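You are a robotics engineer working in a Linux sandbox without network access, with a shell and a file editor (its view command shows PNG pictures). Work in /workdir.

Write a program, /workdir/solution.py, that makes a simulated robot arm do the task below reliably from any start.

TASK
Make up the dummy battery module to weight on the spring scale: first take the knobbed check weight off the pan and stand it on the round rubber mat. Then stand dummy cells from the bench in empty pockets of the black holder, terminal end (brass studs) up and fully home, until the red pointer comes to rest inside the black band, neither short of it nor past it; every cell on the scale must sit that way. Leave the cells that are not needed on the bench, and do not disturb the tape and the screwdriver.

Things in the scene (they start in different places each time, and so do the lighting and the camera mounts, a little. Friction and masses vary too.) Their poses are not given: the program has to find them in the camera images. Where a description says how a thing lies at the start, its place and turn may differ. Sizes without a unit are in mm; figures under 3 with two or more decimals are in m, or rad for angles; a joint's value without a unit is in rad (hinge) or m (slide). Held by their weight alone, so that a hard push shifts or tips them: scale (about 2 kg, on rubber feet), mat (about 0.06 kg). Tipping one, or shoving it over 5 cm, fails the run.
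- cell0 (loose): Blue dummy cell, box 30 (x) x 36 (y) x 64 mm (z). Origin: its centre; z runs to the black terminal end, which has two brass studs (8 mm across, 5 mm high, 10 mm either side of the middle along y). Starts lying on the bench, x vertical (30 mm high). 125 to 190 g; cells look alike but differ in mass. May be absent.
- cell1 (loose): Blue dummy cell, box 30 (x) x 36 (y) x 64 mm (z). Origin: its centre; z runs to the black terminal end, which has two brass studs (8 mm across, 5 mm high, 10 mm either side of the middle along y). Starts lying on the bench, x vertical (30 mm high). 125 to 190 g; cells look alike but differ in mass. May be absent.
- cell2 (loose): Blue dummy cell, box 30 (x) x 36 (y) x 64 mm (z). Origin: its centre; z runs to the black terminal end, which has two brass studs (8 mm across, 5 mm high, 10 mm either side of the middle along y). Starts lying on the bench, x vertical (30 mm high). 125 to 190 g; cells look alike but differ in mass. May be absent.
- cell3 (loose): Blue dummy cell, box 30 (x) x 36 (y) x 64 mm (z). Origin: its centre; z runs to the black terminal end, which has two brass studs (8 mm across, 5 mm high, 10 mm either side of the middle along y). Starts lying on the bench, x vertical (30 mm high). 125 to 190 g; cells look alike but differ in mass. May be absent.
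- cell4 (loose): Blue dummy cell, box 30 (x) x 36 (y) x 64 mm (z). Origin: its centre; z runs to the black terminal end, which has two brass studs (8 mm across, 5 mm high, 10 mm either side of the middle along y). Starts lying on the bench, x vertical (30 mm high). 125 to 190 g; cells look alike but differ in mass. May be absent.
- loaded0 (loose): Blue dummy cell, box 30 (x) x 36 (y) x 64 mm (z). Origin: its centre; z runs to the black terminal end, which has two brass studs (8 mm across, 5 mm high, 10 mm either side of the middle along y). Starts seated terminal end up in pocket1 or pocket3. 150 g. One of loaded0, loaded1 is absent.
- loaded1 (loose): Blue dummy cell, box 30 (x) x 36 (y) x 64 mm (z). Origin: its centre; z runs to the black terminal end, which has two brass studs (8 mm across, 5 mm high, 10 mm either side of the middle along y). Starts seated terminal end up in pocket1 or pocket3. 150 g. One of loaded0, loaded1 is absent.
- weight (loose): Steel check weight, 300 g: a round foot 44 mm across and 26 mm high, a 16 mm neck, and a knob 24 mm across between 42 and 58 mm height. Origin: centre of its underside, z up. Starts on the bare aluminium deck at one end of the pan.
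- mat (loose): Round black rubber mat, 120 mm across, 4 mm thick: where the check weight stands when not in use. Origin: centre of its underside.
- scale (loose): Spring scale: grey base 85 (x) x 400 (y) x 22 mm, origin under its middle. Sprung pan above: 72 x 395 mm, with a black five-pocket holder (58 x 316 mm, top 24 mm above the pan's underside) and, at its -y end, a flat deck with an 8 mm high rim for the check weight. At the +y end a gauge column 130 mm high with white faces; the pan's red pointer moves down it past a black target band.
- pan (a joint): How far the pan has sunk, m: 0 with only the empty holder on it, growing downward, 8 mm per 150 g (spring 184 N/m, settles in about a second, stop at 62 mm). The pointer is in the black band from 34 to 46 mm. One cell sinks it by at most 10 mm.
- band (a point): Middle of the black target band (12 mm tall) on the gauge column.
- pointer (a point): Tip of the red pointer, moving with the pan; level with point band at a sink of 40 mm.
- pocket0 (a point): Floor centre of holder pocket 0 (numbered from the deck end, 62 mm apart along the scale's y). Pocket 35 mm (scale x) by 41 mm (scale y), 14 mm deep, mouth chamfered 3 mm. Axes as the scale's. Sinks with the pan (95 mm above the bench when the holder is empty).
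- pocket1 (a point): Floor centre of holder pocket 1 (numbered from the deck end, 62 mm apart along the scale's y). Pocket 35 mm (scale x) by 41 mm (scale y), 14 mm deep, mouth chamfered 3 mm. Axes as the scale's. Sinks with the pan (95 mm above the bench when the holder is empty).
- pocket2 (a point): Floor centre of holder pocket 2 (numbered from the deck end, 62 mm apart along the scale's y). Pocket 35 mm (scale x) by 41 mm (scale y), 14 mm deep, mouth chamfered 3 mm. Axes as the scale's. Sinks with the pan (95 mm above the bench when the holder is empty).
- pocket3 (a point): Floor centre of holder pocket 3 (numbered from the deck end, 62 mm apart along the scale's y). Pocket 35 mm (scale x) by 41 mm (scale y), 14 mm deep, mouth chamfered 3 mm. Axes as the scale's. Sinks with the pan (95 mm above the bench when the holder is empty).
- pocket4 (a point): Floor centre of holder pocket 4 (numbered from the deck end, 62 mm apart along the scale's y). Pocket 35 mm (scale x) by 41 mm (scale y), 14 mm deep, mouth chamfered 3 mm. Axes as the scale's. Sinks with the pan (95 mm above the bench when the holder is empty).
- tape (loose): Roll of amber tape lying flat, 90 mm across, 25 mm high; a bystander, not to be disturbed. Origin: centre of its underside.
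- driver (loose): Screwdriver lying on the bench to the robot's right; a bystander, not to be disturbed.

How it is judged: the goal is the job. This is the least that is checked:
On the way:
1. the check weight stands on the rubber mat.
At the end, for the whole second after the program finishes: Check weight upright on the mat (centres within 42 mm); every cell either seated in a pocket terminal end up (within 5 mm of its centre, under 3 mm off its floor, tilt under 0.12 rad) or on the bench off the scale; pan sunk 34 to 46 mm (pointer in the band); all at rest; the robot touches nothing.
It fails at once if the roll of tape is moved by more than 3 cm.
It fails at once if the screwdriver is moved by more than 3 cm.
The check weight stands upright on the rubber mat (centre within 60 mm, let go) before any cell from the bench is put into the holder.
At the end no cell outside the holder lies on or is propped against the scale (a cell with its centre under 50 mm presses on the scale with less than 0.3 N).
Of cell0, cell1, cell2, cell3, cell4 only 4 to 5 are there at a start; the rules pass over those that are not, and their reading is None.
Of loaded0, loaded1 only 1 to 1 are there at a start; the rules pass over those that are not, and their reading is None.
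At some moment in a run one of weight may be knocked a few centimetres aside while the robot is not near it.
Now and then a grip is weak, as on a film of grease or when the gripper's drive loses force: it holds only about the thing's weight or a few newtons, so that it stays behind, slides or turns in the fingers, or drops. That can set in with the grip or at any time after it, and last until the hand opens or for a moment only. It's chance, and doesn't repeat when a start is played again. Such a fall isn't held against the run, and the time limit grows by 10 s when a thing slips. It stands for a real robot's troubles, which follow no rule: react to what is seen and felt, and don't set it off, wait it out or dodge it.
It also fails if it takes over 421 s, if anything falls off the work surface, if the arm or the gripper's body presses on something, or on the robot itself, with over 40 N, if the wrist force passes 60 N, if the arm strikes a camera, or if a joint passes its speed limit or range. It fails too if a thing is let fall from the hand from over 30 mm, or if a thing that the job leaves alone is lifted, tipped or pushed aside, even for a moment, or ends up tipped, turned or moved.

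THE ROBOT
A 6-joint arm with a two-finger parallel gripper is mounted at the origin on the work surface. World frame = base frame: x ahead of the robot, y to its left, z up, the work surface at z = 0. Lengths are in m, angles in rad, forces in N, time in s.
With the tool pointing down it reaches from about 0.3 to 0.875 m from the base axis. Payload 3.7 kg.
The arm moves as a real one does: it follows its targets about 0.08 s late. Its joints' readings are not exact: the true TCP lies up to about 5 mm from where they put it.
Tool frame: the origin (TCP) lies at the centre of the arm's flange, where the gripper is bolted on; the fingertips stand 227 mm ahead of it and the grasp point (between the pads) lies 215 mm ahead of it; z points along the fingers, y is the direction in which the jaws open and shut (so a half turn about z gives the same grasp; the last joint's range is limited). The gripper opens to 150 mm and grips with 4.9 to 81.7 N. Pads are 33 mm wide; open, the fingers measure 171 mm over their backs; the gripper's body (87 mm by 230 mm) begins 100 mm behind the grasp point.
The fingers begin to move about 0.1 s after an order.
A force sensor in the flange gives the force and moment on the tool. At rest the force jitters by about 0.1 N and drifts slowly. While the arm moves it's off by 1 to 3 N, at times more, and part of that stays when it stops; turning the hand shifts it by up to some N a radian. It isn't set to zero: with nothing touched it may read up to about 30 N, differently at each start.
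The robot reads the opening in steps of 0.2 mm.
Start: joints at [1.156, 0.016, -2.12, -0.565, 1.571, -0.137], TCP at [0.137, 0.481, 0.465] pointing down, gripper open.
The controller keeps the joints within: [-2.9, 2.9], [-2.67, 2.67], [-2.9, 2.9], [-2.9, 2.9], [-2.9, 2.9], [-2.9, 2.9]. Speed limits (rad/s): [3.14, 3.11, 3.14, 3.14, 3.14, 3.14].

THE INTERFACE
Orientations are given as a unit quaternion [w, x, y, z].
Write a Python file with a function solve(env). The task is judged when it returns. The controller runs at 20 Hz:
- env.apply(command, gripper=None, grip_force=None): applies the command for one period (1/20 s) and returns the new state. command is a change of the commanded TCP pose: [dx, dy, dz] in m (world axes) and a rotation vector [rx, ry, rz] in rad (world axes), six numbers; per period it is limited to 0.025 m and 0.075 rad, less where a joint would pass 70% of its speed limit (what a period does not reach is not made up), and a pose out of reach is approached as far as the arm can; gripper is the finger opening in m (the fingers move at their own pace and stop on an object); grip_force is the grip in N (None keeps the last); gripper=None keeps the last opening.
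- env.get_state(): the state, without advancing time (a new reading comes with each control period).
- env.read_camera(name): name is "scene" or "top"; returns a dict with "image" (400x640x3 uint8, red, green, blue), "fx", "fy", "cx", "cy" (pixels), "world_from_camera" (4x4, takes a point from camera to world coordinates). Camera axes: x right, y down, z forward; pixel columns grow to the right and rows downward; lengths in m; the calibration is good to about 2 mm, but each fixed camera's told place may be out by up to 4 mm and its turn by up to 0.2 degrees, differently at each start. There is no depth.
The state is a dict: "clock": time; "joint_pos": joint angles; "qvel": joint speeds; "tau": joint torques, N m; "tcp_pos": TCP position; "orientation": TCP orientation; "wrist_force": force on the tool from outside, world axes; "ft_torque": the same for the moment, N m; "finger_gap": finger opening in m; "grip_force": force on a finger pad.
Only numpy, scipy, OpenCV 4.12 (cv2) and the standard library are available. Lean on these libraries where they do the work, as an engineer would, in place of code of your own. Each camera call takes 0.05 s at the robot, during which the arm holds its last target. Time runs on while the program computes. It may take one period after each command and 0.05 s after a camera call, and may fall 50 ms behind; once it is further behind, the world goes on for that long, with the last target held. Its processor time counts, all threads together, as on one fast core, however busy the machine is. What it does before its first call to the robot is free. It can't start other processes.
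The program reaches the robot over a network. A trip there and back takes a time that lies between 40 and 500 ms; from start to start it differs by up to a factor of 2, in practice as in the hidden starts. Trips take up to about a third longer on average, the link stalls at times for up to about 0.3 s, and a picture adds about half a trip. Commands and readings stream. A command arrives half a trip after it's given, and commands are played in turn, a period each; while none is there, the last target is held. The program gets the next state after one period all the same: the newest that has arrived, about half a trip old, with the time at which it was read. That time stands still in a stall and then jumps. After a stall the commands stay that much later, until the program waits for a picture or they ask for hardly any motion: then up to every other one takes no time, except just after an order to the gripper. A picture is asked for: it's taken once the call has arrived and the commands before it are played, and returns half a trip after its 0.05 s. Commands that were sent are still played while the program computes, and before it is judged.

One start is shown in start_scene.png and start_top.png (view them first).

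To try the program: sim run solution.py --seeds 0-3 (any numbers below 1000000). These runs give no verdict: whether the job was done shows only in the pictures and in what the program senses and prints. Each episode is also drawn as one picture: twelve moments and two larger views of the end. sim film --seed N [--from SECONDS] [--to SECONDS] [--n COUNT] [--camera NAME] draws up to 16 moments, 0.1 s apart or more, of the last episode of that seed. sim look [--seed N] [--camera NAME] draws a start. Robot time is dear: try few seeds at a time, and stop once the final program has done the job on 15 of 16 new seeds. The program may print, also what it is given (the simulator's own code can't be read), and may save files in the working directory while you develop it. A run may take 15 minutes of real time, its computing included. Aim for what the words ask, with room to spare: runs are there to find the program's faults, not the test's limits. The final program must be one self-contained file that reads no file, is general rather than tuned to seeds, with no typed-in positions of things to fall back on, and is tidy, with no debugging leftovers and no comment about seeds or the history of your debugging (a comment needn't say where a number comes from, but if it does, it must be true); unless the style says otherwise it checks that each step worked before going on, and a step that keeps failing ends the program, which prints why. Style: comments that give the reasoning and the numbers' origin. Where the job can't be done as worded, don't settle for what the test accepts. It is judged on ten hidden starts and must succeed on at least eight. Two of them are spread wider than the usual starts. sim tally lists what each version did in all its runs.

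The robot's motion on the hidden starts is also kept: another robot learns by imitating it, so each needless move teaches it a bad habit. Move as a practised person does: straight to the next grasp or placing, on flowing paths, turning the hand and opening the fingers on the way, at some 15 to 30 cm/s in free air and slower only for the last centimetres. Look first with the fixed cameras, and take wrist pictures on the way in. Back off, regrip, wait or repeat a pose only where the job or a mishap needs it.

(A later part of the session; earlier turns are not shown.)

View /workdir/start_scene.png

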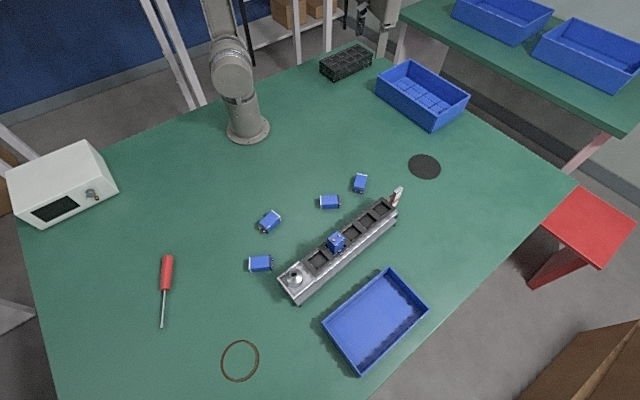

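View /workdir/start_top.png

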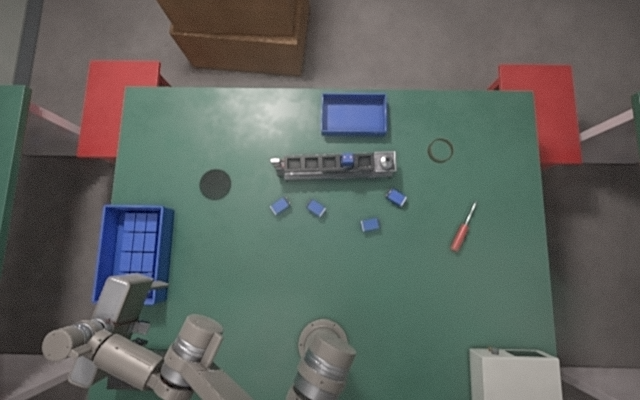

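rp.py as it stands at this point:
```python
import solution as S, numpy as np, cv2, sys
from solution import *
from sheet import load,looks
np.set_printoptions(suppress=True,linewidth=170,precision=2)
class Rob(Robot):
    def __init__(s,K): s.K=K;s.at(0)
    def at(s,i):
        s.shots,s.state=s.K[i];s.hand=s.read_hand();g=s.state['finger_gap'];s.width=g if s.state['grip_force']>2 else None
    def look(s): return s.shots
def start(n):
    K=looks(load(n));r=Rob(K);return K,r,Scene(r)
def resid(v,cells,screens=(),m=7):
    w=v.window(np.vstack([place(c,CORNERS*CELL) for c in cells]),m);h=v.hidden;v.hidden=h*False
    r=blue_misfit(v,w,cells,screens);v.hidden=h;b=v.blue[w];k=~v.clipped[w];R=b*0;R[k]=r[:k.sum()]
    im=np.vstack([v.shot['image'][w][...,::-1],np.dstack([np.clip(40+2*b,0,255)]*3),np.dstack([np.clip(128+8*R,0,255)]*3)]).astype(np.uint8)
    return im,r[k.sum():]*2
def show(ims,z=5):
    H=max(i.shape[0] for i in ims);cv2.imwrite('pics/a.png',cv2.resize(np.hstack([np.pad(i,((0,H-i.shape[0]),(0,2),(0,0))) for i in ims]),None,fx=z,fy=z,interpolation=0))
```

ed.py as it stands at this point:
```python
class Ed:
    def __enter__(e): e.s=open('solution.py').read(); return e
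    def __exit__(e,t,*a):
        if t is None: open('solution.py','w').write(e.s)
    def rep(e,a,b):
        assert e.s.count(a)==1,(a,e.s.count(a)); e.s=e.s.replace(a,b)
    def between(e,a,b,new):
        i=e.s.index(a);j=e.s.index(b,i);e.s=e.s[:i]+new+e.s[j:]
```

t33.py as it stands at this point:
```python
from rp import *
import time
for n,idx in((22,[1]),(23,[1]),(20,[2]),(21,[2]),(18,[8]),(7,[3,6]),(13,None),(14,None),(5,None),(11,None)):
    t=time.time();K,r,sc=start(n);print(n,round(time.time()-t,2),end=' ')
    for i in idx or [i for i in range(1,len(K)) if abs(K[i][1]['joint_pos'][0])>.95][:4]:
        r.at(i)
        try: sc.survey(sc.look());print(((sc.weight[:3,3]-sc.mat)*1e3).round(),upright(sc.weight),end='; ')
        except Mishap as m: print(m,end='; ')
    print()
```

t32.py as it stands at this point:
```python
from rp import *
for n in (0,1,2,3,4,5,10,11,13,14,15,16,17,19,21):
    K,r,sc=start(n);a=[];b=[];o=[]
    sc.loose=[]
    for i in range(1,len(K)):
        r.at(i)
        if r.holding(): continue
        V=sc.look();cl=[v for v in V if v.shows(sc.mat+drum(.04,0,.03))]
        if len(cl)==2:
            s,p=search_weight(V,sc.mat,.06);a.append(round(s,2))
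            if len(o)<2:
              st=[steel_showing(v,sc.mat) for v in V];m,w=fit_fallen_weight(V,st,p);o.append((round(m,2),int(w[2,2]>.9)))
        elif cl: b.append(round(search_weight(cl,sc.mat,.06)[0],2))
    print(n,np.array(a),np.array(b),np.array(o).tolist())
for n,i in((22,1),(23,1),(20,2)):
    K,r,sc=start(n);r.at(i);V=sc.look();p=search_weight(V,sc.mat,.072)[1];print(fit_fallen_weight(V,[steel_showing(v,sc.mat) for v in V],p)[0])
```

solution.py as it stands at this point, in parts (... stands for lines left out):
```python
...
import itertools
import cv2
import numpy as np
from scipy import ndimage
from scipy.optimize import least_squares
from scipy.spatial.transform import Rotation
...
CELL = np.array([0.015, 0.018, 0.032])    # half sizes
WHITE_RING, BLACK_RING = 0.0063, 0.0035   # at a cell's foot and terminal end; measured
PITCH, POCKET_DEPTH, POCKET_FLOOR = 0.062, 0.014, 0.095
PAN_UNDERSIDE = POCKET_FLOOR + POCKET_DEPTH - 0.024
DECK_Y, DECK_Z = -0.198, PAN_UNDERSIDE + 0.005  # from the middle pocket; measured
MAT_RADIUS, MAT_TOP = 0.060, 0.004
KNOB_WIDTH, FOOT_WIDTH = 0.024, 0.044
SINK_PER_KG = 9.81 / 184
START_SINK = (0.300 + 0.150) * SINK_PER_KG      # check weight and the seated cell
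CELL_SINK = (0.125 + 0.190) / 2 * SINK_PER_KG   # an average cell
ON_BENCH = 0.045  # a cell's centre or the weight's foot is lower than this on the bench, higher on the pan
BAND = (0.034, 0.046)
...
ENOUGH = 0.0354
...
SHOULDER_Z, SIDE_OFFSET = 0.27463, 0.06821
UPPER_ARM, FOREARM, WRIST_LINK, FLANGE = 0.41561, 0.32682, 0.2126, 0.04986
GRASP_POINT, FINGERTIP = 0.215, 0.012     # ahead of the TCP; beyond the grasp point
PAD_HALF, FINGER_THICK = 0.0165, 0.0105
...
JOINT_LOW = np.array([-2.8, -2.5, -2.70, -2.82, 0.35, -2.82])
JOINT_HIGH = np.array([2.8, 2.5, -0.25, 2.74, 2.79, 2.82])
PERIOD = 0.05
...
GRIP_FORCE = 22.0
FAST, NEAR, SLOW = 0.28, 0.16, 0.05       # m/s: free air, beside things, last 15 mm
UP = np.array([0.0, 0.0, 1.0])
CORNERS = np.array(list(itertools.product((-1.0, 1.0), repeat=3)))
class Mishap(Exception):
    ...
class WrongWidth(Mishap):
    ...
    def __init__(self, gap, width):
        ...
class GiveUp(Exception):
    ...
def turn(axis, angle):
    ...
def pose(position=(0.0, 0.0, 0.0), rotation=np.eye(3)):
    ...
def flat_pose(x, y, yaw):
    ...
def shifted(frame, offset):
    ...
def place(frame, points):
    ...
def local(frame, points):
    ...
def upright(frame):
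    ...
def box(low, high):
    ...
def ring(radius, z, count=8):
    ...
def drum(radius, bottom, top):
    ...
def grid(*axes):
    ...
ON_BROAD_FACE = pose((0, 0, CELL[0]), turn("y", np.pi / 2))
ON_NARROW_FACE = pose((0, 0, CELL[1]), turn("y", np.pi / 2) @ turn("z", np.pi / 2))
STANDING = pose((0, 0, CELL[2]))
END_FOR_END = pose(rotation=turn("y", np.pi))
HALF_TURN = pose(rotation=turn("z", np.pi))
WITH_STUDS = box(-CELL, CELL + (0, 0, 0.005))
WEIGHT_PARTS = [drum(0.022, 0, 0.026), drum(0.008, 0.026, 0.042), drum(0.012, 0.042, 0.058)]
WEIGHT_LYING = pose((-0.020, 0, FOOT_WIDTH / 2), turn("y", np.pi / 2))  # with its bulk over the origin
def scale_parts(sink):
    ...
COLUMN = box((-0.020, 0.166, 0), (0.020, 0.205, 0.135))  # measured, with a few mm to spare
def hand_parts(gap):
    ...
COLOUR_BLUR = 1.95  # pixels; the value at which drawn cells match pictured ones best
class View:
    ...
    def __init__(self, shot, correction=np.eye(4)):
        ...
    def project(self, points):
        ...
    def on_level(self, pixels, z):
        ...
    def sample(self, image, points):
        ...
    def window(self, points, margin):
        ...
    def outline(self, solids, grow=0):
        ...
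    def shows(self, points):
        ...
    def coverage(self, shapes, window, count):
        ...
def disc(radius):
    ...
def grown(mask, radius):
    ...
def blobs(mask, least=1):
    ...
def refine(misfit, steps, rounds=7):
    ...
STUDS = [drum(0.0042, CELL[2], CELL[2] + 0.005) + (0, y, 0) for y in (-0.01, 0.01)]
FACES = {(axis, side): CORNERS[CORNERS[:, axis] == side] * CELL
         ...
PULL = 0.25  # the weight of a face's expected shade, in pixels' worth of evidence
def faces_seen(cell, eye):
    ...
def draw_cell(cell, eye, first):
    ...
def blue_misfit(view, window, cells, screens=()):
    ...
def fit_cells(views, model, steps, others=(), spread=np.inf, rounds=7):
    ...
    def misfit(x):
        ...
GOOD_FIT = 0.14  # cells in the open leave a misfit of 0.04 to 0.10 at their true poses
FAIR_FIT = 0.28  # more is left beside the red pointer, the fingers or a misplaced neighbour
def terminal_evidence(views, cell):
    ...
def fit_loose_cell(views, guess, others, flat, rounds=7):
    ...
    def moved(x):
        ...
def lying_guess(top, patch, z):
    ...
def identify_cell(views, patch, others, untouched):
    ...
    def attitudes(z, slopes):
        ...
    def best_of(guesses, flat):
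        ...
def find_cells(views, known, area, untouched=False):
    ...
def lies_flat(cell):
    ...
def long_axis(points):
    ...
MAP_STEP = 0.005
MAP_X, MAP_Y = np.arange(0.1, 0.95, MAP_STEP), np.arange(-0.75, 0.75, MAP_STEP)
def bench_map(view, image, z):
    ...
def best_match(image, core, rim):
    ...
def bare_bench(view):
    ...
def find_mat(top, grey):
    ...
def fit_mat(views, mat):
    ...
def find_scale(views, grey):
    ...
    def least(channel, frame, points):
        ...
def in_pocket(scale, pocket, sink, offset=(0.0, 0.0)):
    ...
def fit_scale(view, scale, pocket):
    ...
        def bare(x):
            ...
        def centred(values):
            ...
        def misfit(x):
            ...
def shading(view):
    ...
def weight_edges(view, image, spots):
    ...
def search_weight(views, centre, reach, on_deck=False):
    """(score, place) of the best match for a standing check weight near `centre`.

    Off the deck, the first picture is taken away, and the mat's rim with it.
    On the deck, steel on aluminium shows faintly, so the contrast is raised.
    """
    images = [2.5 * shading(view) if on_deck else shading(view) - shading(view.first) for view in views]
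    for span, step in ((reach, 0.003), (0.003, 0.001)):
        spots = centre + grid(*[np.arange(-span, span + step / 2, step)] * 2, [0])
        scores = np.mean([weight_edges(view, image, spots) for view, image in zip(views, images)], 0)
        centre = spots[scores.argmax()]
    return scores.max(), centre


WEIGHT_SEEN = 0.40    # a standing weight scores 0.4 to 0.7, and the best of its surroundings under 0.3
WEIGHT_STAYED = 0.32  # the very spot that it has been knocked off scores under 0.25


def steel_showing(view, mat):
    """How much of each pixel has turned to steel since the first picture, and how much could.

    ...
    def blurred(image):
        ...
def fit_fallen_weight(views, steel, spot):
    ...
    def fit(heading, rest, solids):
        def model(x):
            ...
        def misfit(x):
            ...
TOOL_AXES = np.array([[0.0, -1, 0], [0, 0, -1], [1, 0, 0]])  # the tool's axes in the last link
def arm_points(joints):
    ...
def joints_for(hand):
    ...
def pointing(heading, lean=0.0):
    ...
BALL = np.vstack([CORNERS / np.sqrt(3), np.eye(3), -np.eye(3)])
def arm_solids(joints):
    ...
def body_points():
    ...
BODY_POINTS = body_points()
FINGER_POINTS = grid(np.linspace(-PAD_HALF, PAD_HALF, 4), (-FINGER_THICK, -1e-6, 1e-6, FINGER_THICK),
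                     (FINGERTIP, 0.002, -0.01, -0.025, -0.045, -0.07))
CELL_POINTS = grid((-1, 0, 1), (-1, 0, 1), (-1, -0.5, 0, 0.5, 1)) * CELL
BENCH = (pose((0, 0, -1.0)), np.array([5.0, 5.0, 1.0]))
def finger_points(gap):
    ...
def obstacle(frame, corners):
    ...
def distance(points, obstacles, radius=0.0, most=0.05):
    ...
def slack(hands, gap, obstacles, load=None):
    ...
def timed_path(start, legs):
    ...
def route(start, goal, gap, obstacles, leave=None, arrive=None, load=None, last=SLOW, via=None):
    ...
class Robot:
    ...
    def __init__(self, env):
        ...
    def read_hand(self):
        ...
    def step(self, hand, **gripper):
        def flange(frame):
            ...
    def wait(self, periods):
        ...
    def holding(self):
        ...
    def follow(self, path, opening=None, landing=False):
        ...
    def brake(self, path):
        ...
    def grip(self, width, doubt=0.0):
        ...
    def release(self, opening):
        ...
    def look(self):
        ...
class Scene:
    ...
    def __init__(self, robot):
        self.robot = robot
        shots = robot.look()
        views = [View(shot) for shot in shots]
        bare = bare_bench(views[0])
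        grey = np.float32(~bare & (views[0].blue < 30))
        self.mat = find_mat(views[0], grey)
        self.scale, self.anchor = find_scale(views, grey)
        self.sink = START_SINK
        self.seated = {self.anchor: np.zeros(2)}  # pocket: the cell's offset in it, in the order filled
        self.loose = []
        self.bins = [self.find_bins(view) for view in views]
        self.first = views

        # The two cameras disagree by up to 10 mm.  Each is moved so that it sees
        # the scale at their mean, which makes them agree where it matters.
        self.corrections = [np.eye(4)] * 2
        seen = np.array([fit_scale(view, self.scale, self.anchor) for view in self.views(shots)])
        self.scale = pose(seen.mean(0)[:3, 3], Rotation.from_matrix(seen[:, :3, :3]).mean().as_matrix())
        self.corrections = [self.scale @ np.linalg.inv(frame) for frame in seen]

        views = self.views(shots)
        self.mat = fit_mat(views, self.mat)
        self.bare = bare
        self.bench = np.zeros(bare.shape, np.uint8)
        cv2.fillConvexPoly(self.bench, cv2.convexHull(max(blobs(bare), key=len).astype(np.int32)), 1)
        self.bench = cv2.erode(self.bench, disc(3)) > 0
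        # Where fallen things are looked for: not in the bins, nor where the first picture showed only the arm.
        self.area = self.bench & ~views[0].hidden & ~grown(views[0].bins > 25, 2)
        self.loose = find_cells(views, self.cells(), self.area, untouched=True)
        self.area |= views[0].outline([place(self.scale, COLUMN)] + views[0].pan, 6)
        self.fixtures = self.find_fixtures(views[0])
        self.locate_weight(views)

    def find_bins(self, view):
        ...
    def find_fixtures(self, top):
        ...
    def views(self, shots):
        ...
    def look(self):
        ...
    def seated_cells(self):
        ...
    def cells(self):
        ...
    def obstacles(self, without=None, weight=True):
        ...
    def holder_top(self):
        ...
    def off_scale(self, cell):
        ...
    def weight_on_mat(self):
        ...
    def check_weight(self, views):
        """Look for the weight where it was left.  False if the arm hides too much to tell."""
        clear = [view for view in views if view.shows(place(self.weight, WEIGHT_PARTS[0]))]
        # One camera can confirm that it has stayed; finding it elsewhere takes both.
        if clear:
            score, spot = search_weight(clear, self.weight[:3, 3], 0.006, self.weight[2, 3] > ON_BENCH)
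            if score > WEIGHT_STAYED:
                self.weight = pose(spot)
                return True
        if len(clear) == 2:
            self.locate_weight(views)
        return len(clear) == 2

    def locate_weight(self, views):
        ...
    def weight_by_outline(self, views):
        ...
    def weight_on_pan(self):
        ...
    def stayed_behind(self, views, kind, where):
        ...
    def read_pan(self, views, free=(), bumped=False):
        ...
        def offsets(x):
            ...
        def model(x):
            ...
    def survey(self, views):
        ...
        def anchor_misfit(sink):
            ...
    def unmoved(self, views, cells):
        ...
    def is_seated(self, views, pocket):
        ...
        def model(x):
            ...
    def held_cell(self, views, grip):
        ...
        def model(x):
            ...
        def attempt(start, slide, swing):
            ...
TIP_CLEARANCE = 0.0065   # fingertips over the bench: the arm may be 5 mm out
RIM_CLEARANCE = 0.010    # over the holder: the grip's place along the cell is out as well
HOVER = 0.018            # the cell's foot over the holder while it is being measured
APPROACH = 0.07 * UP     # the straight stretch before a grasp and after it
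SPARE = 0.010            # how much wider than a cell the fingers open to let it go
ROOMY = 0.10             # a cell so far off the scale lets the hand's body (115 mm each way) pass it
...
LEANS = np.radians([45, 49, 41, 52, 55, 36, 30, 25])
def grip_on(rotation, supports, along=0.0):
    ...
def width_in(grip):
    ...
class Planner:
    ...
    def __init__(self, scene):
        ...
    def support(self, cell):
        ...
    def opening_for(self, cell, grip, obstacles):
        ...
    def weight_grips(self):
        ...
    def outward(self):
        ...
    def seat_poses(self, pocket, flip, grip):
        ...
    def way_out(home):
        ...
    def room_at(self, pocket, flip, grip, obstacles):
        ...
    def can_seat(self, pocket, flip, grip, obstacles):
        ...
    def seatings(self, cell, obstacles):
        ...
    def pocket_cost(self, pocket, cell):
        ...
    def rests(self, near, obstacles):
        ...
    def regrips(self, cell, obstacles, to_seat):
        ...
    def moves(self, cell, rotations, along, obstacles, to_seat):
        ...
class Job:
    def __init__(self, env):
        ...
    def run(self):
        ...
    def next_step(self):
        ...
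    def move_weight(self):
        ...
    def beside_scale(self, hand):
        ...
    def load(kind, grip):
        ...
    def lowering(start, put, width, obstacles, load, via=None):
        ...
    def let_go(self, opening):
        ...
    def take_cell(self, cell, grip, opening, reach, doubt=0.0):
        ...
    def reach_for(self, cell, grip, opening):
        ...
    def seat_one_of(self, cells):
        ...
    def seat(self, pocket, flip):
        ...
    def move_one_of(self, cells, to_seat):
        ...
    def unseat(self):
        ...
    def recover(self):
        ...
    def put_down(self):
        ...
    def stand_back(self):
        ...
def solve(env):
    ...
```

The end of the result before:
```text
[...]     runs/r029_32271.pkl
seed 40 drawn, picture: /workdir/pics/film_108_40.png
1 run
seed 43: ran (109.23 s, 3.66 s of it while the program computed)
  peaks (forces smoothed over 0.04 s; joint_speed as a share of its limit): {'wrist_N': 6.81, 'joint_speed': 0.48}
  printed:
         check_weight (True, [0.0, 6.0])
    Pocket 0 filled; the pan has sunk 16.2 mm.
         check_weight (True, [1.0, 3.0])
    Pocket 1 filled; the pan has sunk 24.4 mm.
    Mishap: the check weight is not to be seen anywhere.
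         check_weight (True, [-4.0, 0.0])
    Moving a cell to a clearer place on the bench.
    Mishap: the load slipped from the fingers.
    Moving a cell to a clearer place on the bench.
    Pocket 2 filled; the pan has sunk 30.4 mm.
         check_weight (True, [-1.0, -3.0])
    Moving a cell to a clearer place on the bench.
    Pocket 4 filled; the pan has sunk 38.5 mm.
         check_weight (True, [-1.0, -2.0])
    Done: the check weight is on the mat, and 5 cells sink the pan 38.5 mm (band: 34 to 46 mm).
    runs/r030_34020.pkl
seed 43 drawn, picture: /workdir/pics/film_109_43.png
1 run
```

```bash
cd /workdir && cat > t42.py <<'E'
from rp import *
for n in (24,26,29,30):
    L=[e for e in load(n) if e[0]=='apply'];t0=None
    for i,e in enumerate(L):
        s=e[3]
        if e[2].get('grip_force'): t0=s['clock'];i0=i;done=False
        if t0 and not done and s['finger_gap']<.015:
            done=True;print(n,round(t0,1),[(round(x[3]['clock']-t0,2),round(x[3]['finger_gap']*1e3),round(x[3]['grip_force'],1),round(arm_points(x[3]['joint_pos'])[2][2,3]*1e3)) for x in L[i0:i+1:3]][-14:])
ims=[]
for n,idx in((30,(5,6)),(29,(5,))):
  K,r,sc=start(n);sc.loose=[]
  for i in idx:
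    r.at(i);V=sc.look();s,p=search_weight(V,sc.mat,.072);m,w=sc.weight_by_outline(V);print(n,i,round(s,2),(p-sc.mat)*1e3,[round(search_weight([v],p,.003)[0],2) for v in V],round(m,2),None if w is None else((w[:3,3]-sc.mat)*1e3,w[2,2]))
    for v in V:
        seen,could=steel_showing(v,sc.mat);win=v.window(sc.mat+.07*CORNERS,2);g=lambda a:np.dstack([np.clip(a,0,255)]*3)
        ims.append(np.vstack([v.shot['image'][win][...,::-1],g(200*seen[win]),g(128+200*(shading(v)-shading(v.first))[win])]).astype(np.uint8))
show(ims,4)
E
python3 t42.py
```

View /workdir/pics/a.png

```text
24 40.6 [(0.0, 60, 0.0, 38), (0.18, 60, 0.0, 32), (0.27, 60, 0.0, 29), (0.48, 58, 0.0, 27), (0.6, 41, 0.0, 27), (0.77, 36, 22.0, 27), (0.91, 36, 4.3, 27), (1.08, 36, 4.2, 27), (1.18, 36, 4.2, 27), (1.31, 36, 4.2, 28), (1.49, 36, 4.1, 44)]
26 17.3 [(2.28, 36, 21.8, 101), (2.38, 36, 21.8, 106), (2.52, 36, 21.8, 114), (2.66, 36, 21.8, 121), (2.88, 36, 21.8, 133), (2.91, 36, 21.8, 134), (3.06, 36, 21.8, 141), (3.2, 36, 21.9, 147), (3.39, 36, 21.9, 156), (3.65, 36, 21.9, 166), (3.69, 36, 21.9, 167), (3.84, 36, 21.9, 173), (4.08, 36, 21.9, 180), (5.8, 1, 0.0, 164)]
26 33.8 [(0.0, 60, 0.0, 58), (0.14, 60, 0.0, 42), (0.23, 60, 0.0, 36), (0.38, 60, 0.0, 30), (0.57, 60, 0.0, 27), (0.77, 36, 21.9, 27), (0.89, 36, 21.9, 27), (1.03, 36, 10.8, 27), (1.22, 36, 10.6, 27), (1.38, 36, 10.6, 27), (1.55, 36, 10.6, 27), (1.69, 36, 10.6, 31), (1.85, 24, 0.0, 51)]
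29 69.9 [(0.0, 60, 0.0, 48), (0.19, 60, 0.0, 34), (0.33, 60, 0.0, 29), (0.39, 60, 0.0, 28), (0.59, 53, 0.0, 27), (0.78, 36, 22.0, 27), (0.84, 36, 22.0, 27), (1.06, 36, 6.8, 27), (1.19, 36, 6.8, 27), (1.32, 36, 6.8, 27), (1.52, 36, 6.8, 29), (1.67, 35, 6.0, 46)]
30 60.3 [(0.0, 60, 0.0, 42), (0.14, 60, 0.0, 29), (0.23, 60, 0.0, 25), (0.43, 60, 0.0, 20), (0.59, 53, 0.0, 20), (0.77, 36, 22.0, 20), (0.89, 36, 11.4, 20), (0.98, 36, 9.3, 19), (1.12, 36, 9.2, 19), (1.36, 36, 9.2, 19), (1.48, 36, 9.2, 21), (1.62, 36, 9.2, 28), (1.75, 20, 0.0, 46)]
30 5 0.3 [3. 3. 0.] [np.float64(0.63), np.float64(0.05)] 1.37 (array([-3.76, -1.63,  0.  ]), np.float64(0.9999999999999999))
30 6 0.46 [-53.   9.   0.] [np.float64(0.55), np.float64(0.4)] 0.4 (array([-58.  ,   5.38,   0.  ]), np.float64(1.0))
29 5 0.34 [10. 45.  0.] [np.float64(0.57), np.float64(0.22)] 0.38 (array([ 3.73, 48.02,  0.  ]), np.float64(1.0))
```

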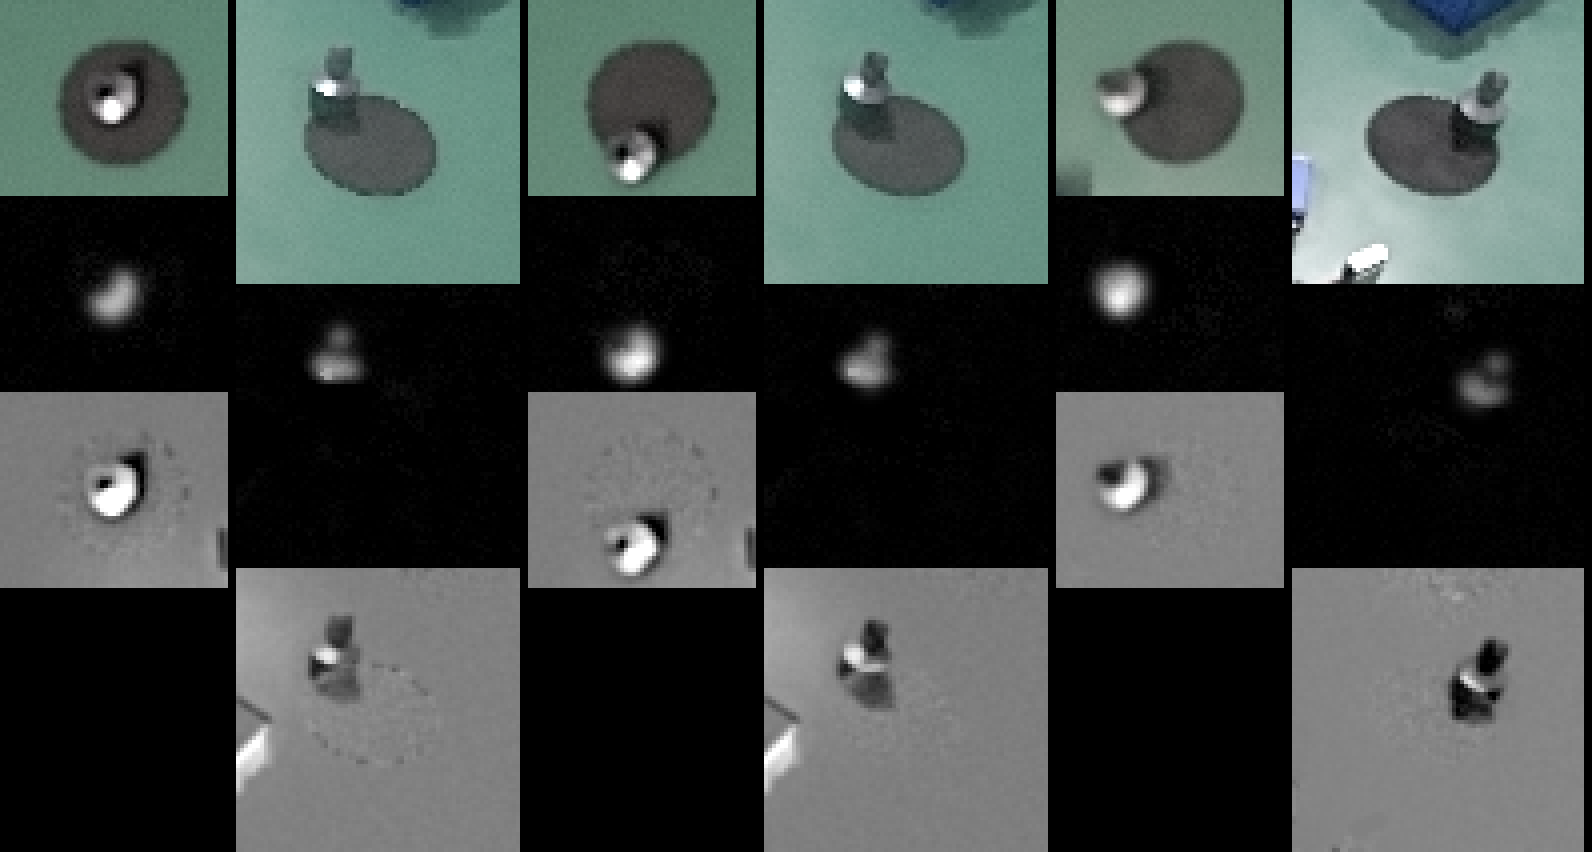

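```bash
cd /workdir && cat > e1.py <<'E'
from ed import Ed
with Ed() as e:
    e.rep('''        scores = np.mean([weight_edges(view, image, spots) for view, image in zip(views, images)], 0)
''','''        each = np.array([weight_edges(view, image, spots) for view, image in zip(views, images)])
        # Off the deck it can be knocked between two pictures, so one alone must not carry the score.
        scores = each.mean(0) if on_deck else np.minimum(each.mean(0), each.min(0) + 0.15)
''')
    e.rep('''            self.locate_weight(views)
        return len(clear) == 2''','''            self.locate_weight(self.look())  # fresh pictures, as it may have been on the move
        return len(clear) == 2''')
    e.rep("# a standing weight scores 0.4 to 0.7, and the best of its surroundings under 0.3","# a standing weight mostly scores 0.45 to 0.7, its surroundings under 0.3")
E
python3 e1.py; python3 t33.py; python3 t32.py | cut -c1-130 | head -15; python3 t34.py | grep -c FAIL; sim run solution.py --seeds 50-53
```

```text
22 0.41 [ 24. -18.  22.] False; 
23 0.43 [ 25. -25.  22.] False; 
20 0.42 [-23.  48.  18.] False; 
21 0.41 [   5. -170.   -4.] True; 
18 0.41 [-35.  -5.   0.] True; 
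7 0.43 the check weight is not to be seen anywhere; [18. 22.  0.] True; 
13 0.45 [-38.  11.   0.] True; [-1.  0.  0.] True; 
14 0.45 [18. 22.  0.] True; [18. 22.  0.] True; [18. 22.  0.] True; [18. 22.  0.] True; 
5 0.45 [ 43. -11.   0.] True; [ 45. -14.   0.] True; 
11 0.4 [ 2. -2.  0.] True; [1. 2. 0.] True; [1. 2. 0.] True; [1. 2. 0.] True; 
0 [0.57 0.57 0.57 0.57 0.57] [0.57] [[0.62, 1.0], [0.62, 1.0]]
1 [0.63 0.65 0.6 ] [0.62 0.56] [[0.51, 1.0], [0.47, 1.0]]
2 [0.67 0.58 0.66] [0.68 0.63] [[0.4, 1.0], [0.36, 1.0]]
3 [0.54 0.59 0.59] [0.59 0.63] [[0.42, 1.0], [0.36, 1.0]]
4 [0.55 0.55 0.55 0.56 0.56 0.56 0.56 0.56 0.56 0.57 0.55 0.56 0.56 0.56 0.57] [0.54 0.53] [[0.39, 1.0], [0.39, 1.0]]
5 [0.6  0.6  0.58 0.57 0.56 0.67 0.66 0.66 0.67 0.67 0.66 0.66 0.67 0.66 0.66 0.66 0.66] [0.6  0.69 0.72] [[0.42, 1.0], [0.38, 1.0
10 [0.59 0.64 0.63 0.63 0.63 0.62 0.63 0.62] [0.51] [[0.7, 1.0], [0.88, 1.0]]
11 [0.55 0.55 0.46 0.57 0.56 0.56 0.57] [0.47 0.47] [[0.58, 1.0], [0.53, 1.0]]
13 [0.46 0.47 0.53 0.53 0.51 0.51 0.52] [0.43 0.45] [[0.42, 1.0], [0.38, 1.0]]
14 [0.71 0.71 0.64 0.63 0.63 0.64 0.64 0.64 0.63 0.64 0.63 0.65 0.64] [0.59] [[0.51, 1.0], [0.52, 1.0]]
15 [0.53 0.51 0.5 ] [0.52] [[0.49, 1.0], [0.49, 1.0]]
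16 [0.49 0.51 0.51] [0.52 0.52 0.55] [[0.62, 1.0], [0.41, 1.0]]
17 [0.71 0.7  0.69 0.7 ] [0.61] [[0.23, 1.0], [0.47, 1.0]]
19 [0.6  0.51 0.51] [0.56 0.39 0.48] [[0.27, 1.0], [0.31, 1.0]]
21 [0.02 0.64 0.47 0.72] [0.58 0.73] [[3.6, 1.0], [0.34, 1.0]]
0
seed 50: ran (81.41 s, 2.51 s of it while the program computed)
  peaks (forces smoothed over 0.04 s; joint_speed as a share of its limit): {'wrist_N': 7.46, 'joint_speed': 0.48}
  printed:
    Pocket 0 filled; the pan has sunk 16.8 mm.
    Moving a cell to a clearer place on the bench.
    Pocket 1 filled; the pan has sunk 23.8 mm.
    Moving a cell to a clearer place on the bench.
    Pocket 4 filled; the pan has sunk 31.7 mm.
    Moving a cell to a clearer place on the bench.
    Pocket 2 filled; the pan has sunk 40.5 mm.
    Done: the check weight is on the mat, and 5 cells sink the pan 40.5 mm (band: 34 to 46 mm).
seed 51: ran (107.36 s, 3.36 s of it while the program computed)
  peaks (forces smoothed over 0.04 s; joint_speed as a share of its limit): {'wrist_N': 28.52, 'joint_speed': 0.48}
  printed:
    Pocket 4 filled; the pan has sunk 16.8 mm.
    Mishap: the load slipped from the fingers.
    Pocket 3 filled; the pan has sunk 26.0 mm.
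    Pocket 2 filled; the pan has sunk 33.4 mm.
    Moving a cell to a clearer place on the bench.
    Mishap: the load slipped from the fingers.
    Mishap: the hand met something.
    Mishap: the hand met something.
    Moving a cell to a clearer place on the bench.
    Pocket 0 filled; the pan has sunk 40.7 mm.
    Done: the check weight is on the mat, and 5 cells sink the pan 40.7 mm (band: 34 to 46 mm).
seed 52: ran (75.59 s, 1.71 s of it while the program computed)
  peaks (forces smoothed over 0.04 s; joint_speed as a share of its limit): {'wrist_N': 7.68, 'joint_speed': 0.48}
  printed:
    Pocket 4 filled; the pan has sunk 16.4 mm.
    Pocket 2 filled; the pan has sunk 23.8 mm.
    Pocket 0 filled; the pan has sunk 31.9 mm.
    Moving a cell to a clearer place on the bench.
    Pocket 1 filled; the pan has sunk 40.7 mm.
    Done: the check weight is on the mat, and 5 cells sink the pan 40.7 mm (band: 34 to 46 mm).
seed 53: ran (98.2 s, 2.06 s of it while the program computed)
  peaks (forces smoothed over 0.04 s; joint_speed as a share of its limit): {'wrist_N': 8.86, 'joint_speed': 0.48}
  printed:
    Pocket 0 filled; the pan has sunk 16.9 mm.
    Moving a cell to a clearer place on the bench.
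    Pocket 2 filled; the pan has sunk 25.0 mm.
    Moving a cell to a clearer place on the bench.
    Pocket 4 filled; the pan has sunk 34.4 mm.
    Pocket 1 filled; the pan has sunk 42.5 mm.
    Done: the check weight is on the mat, and 5 cells sink the pan 42.5 mm (band: 34 to 46 mm).
seed 50 drawn, picture: /workdir/pics/film_113_50.png
seed 51 drawn, picture: /workdir/pics/film_113_51.png
seed 52 drawn, picture: /workdir/pics/film_113_52.png
seed 53 drawn, picture: /workdir/pics/film_113_53.png
4 run
```

```bash
cd /workdir && sim film --seed 51 --from 64 --to 90 --n 16
```

View /workdir/pics/film_113_51.png

```text
picture: /workdir/pics/part_2_51.png
```

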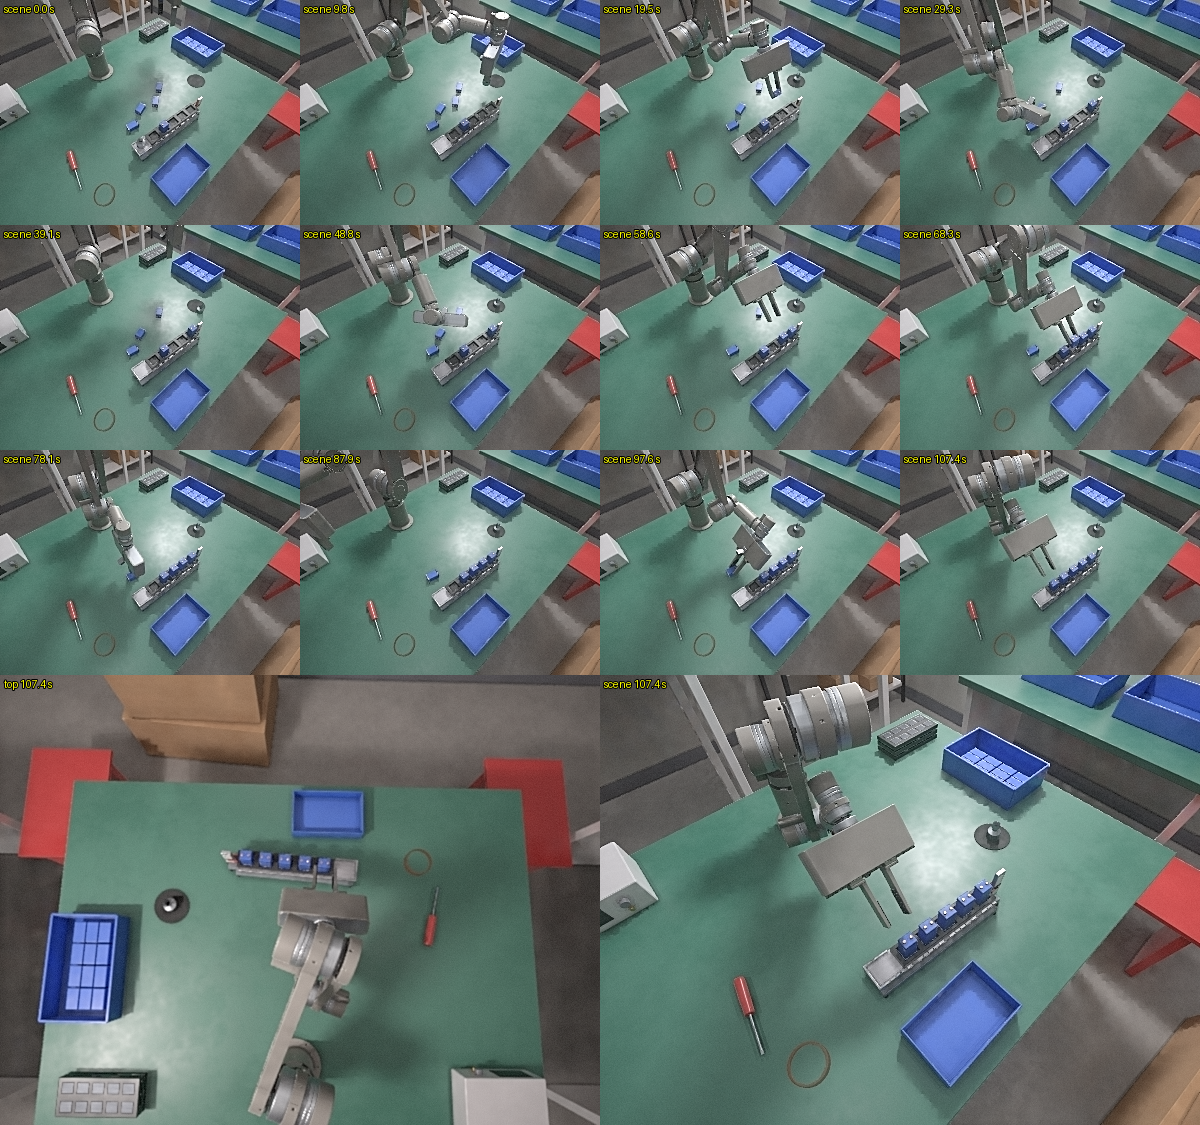

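```bash
cd /workdir && sim film --seed 51 --from 74 --to 84.5 --n 16
```

View /workdir/pics/part_3_51.png

```text
picture: /workdir/pics/part_3_51.png
```

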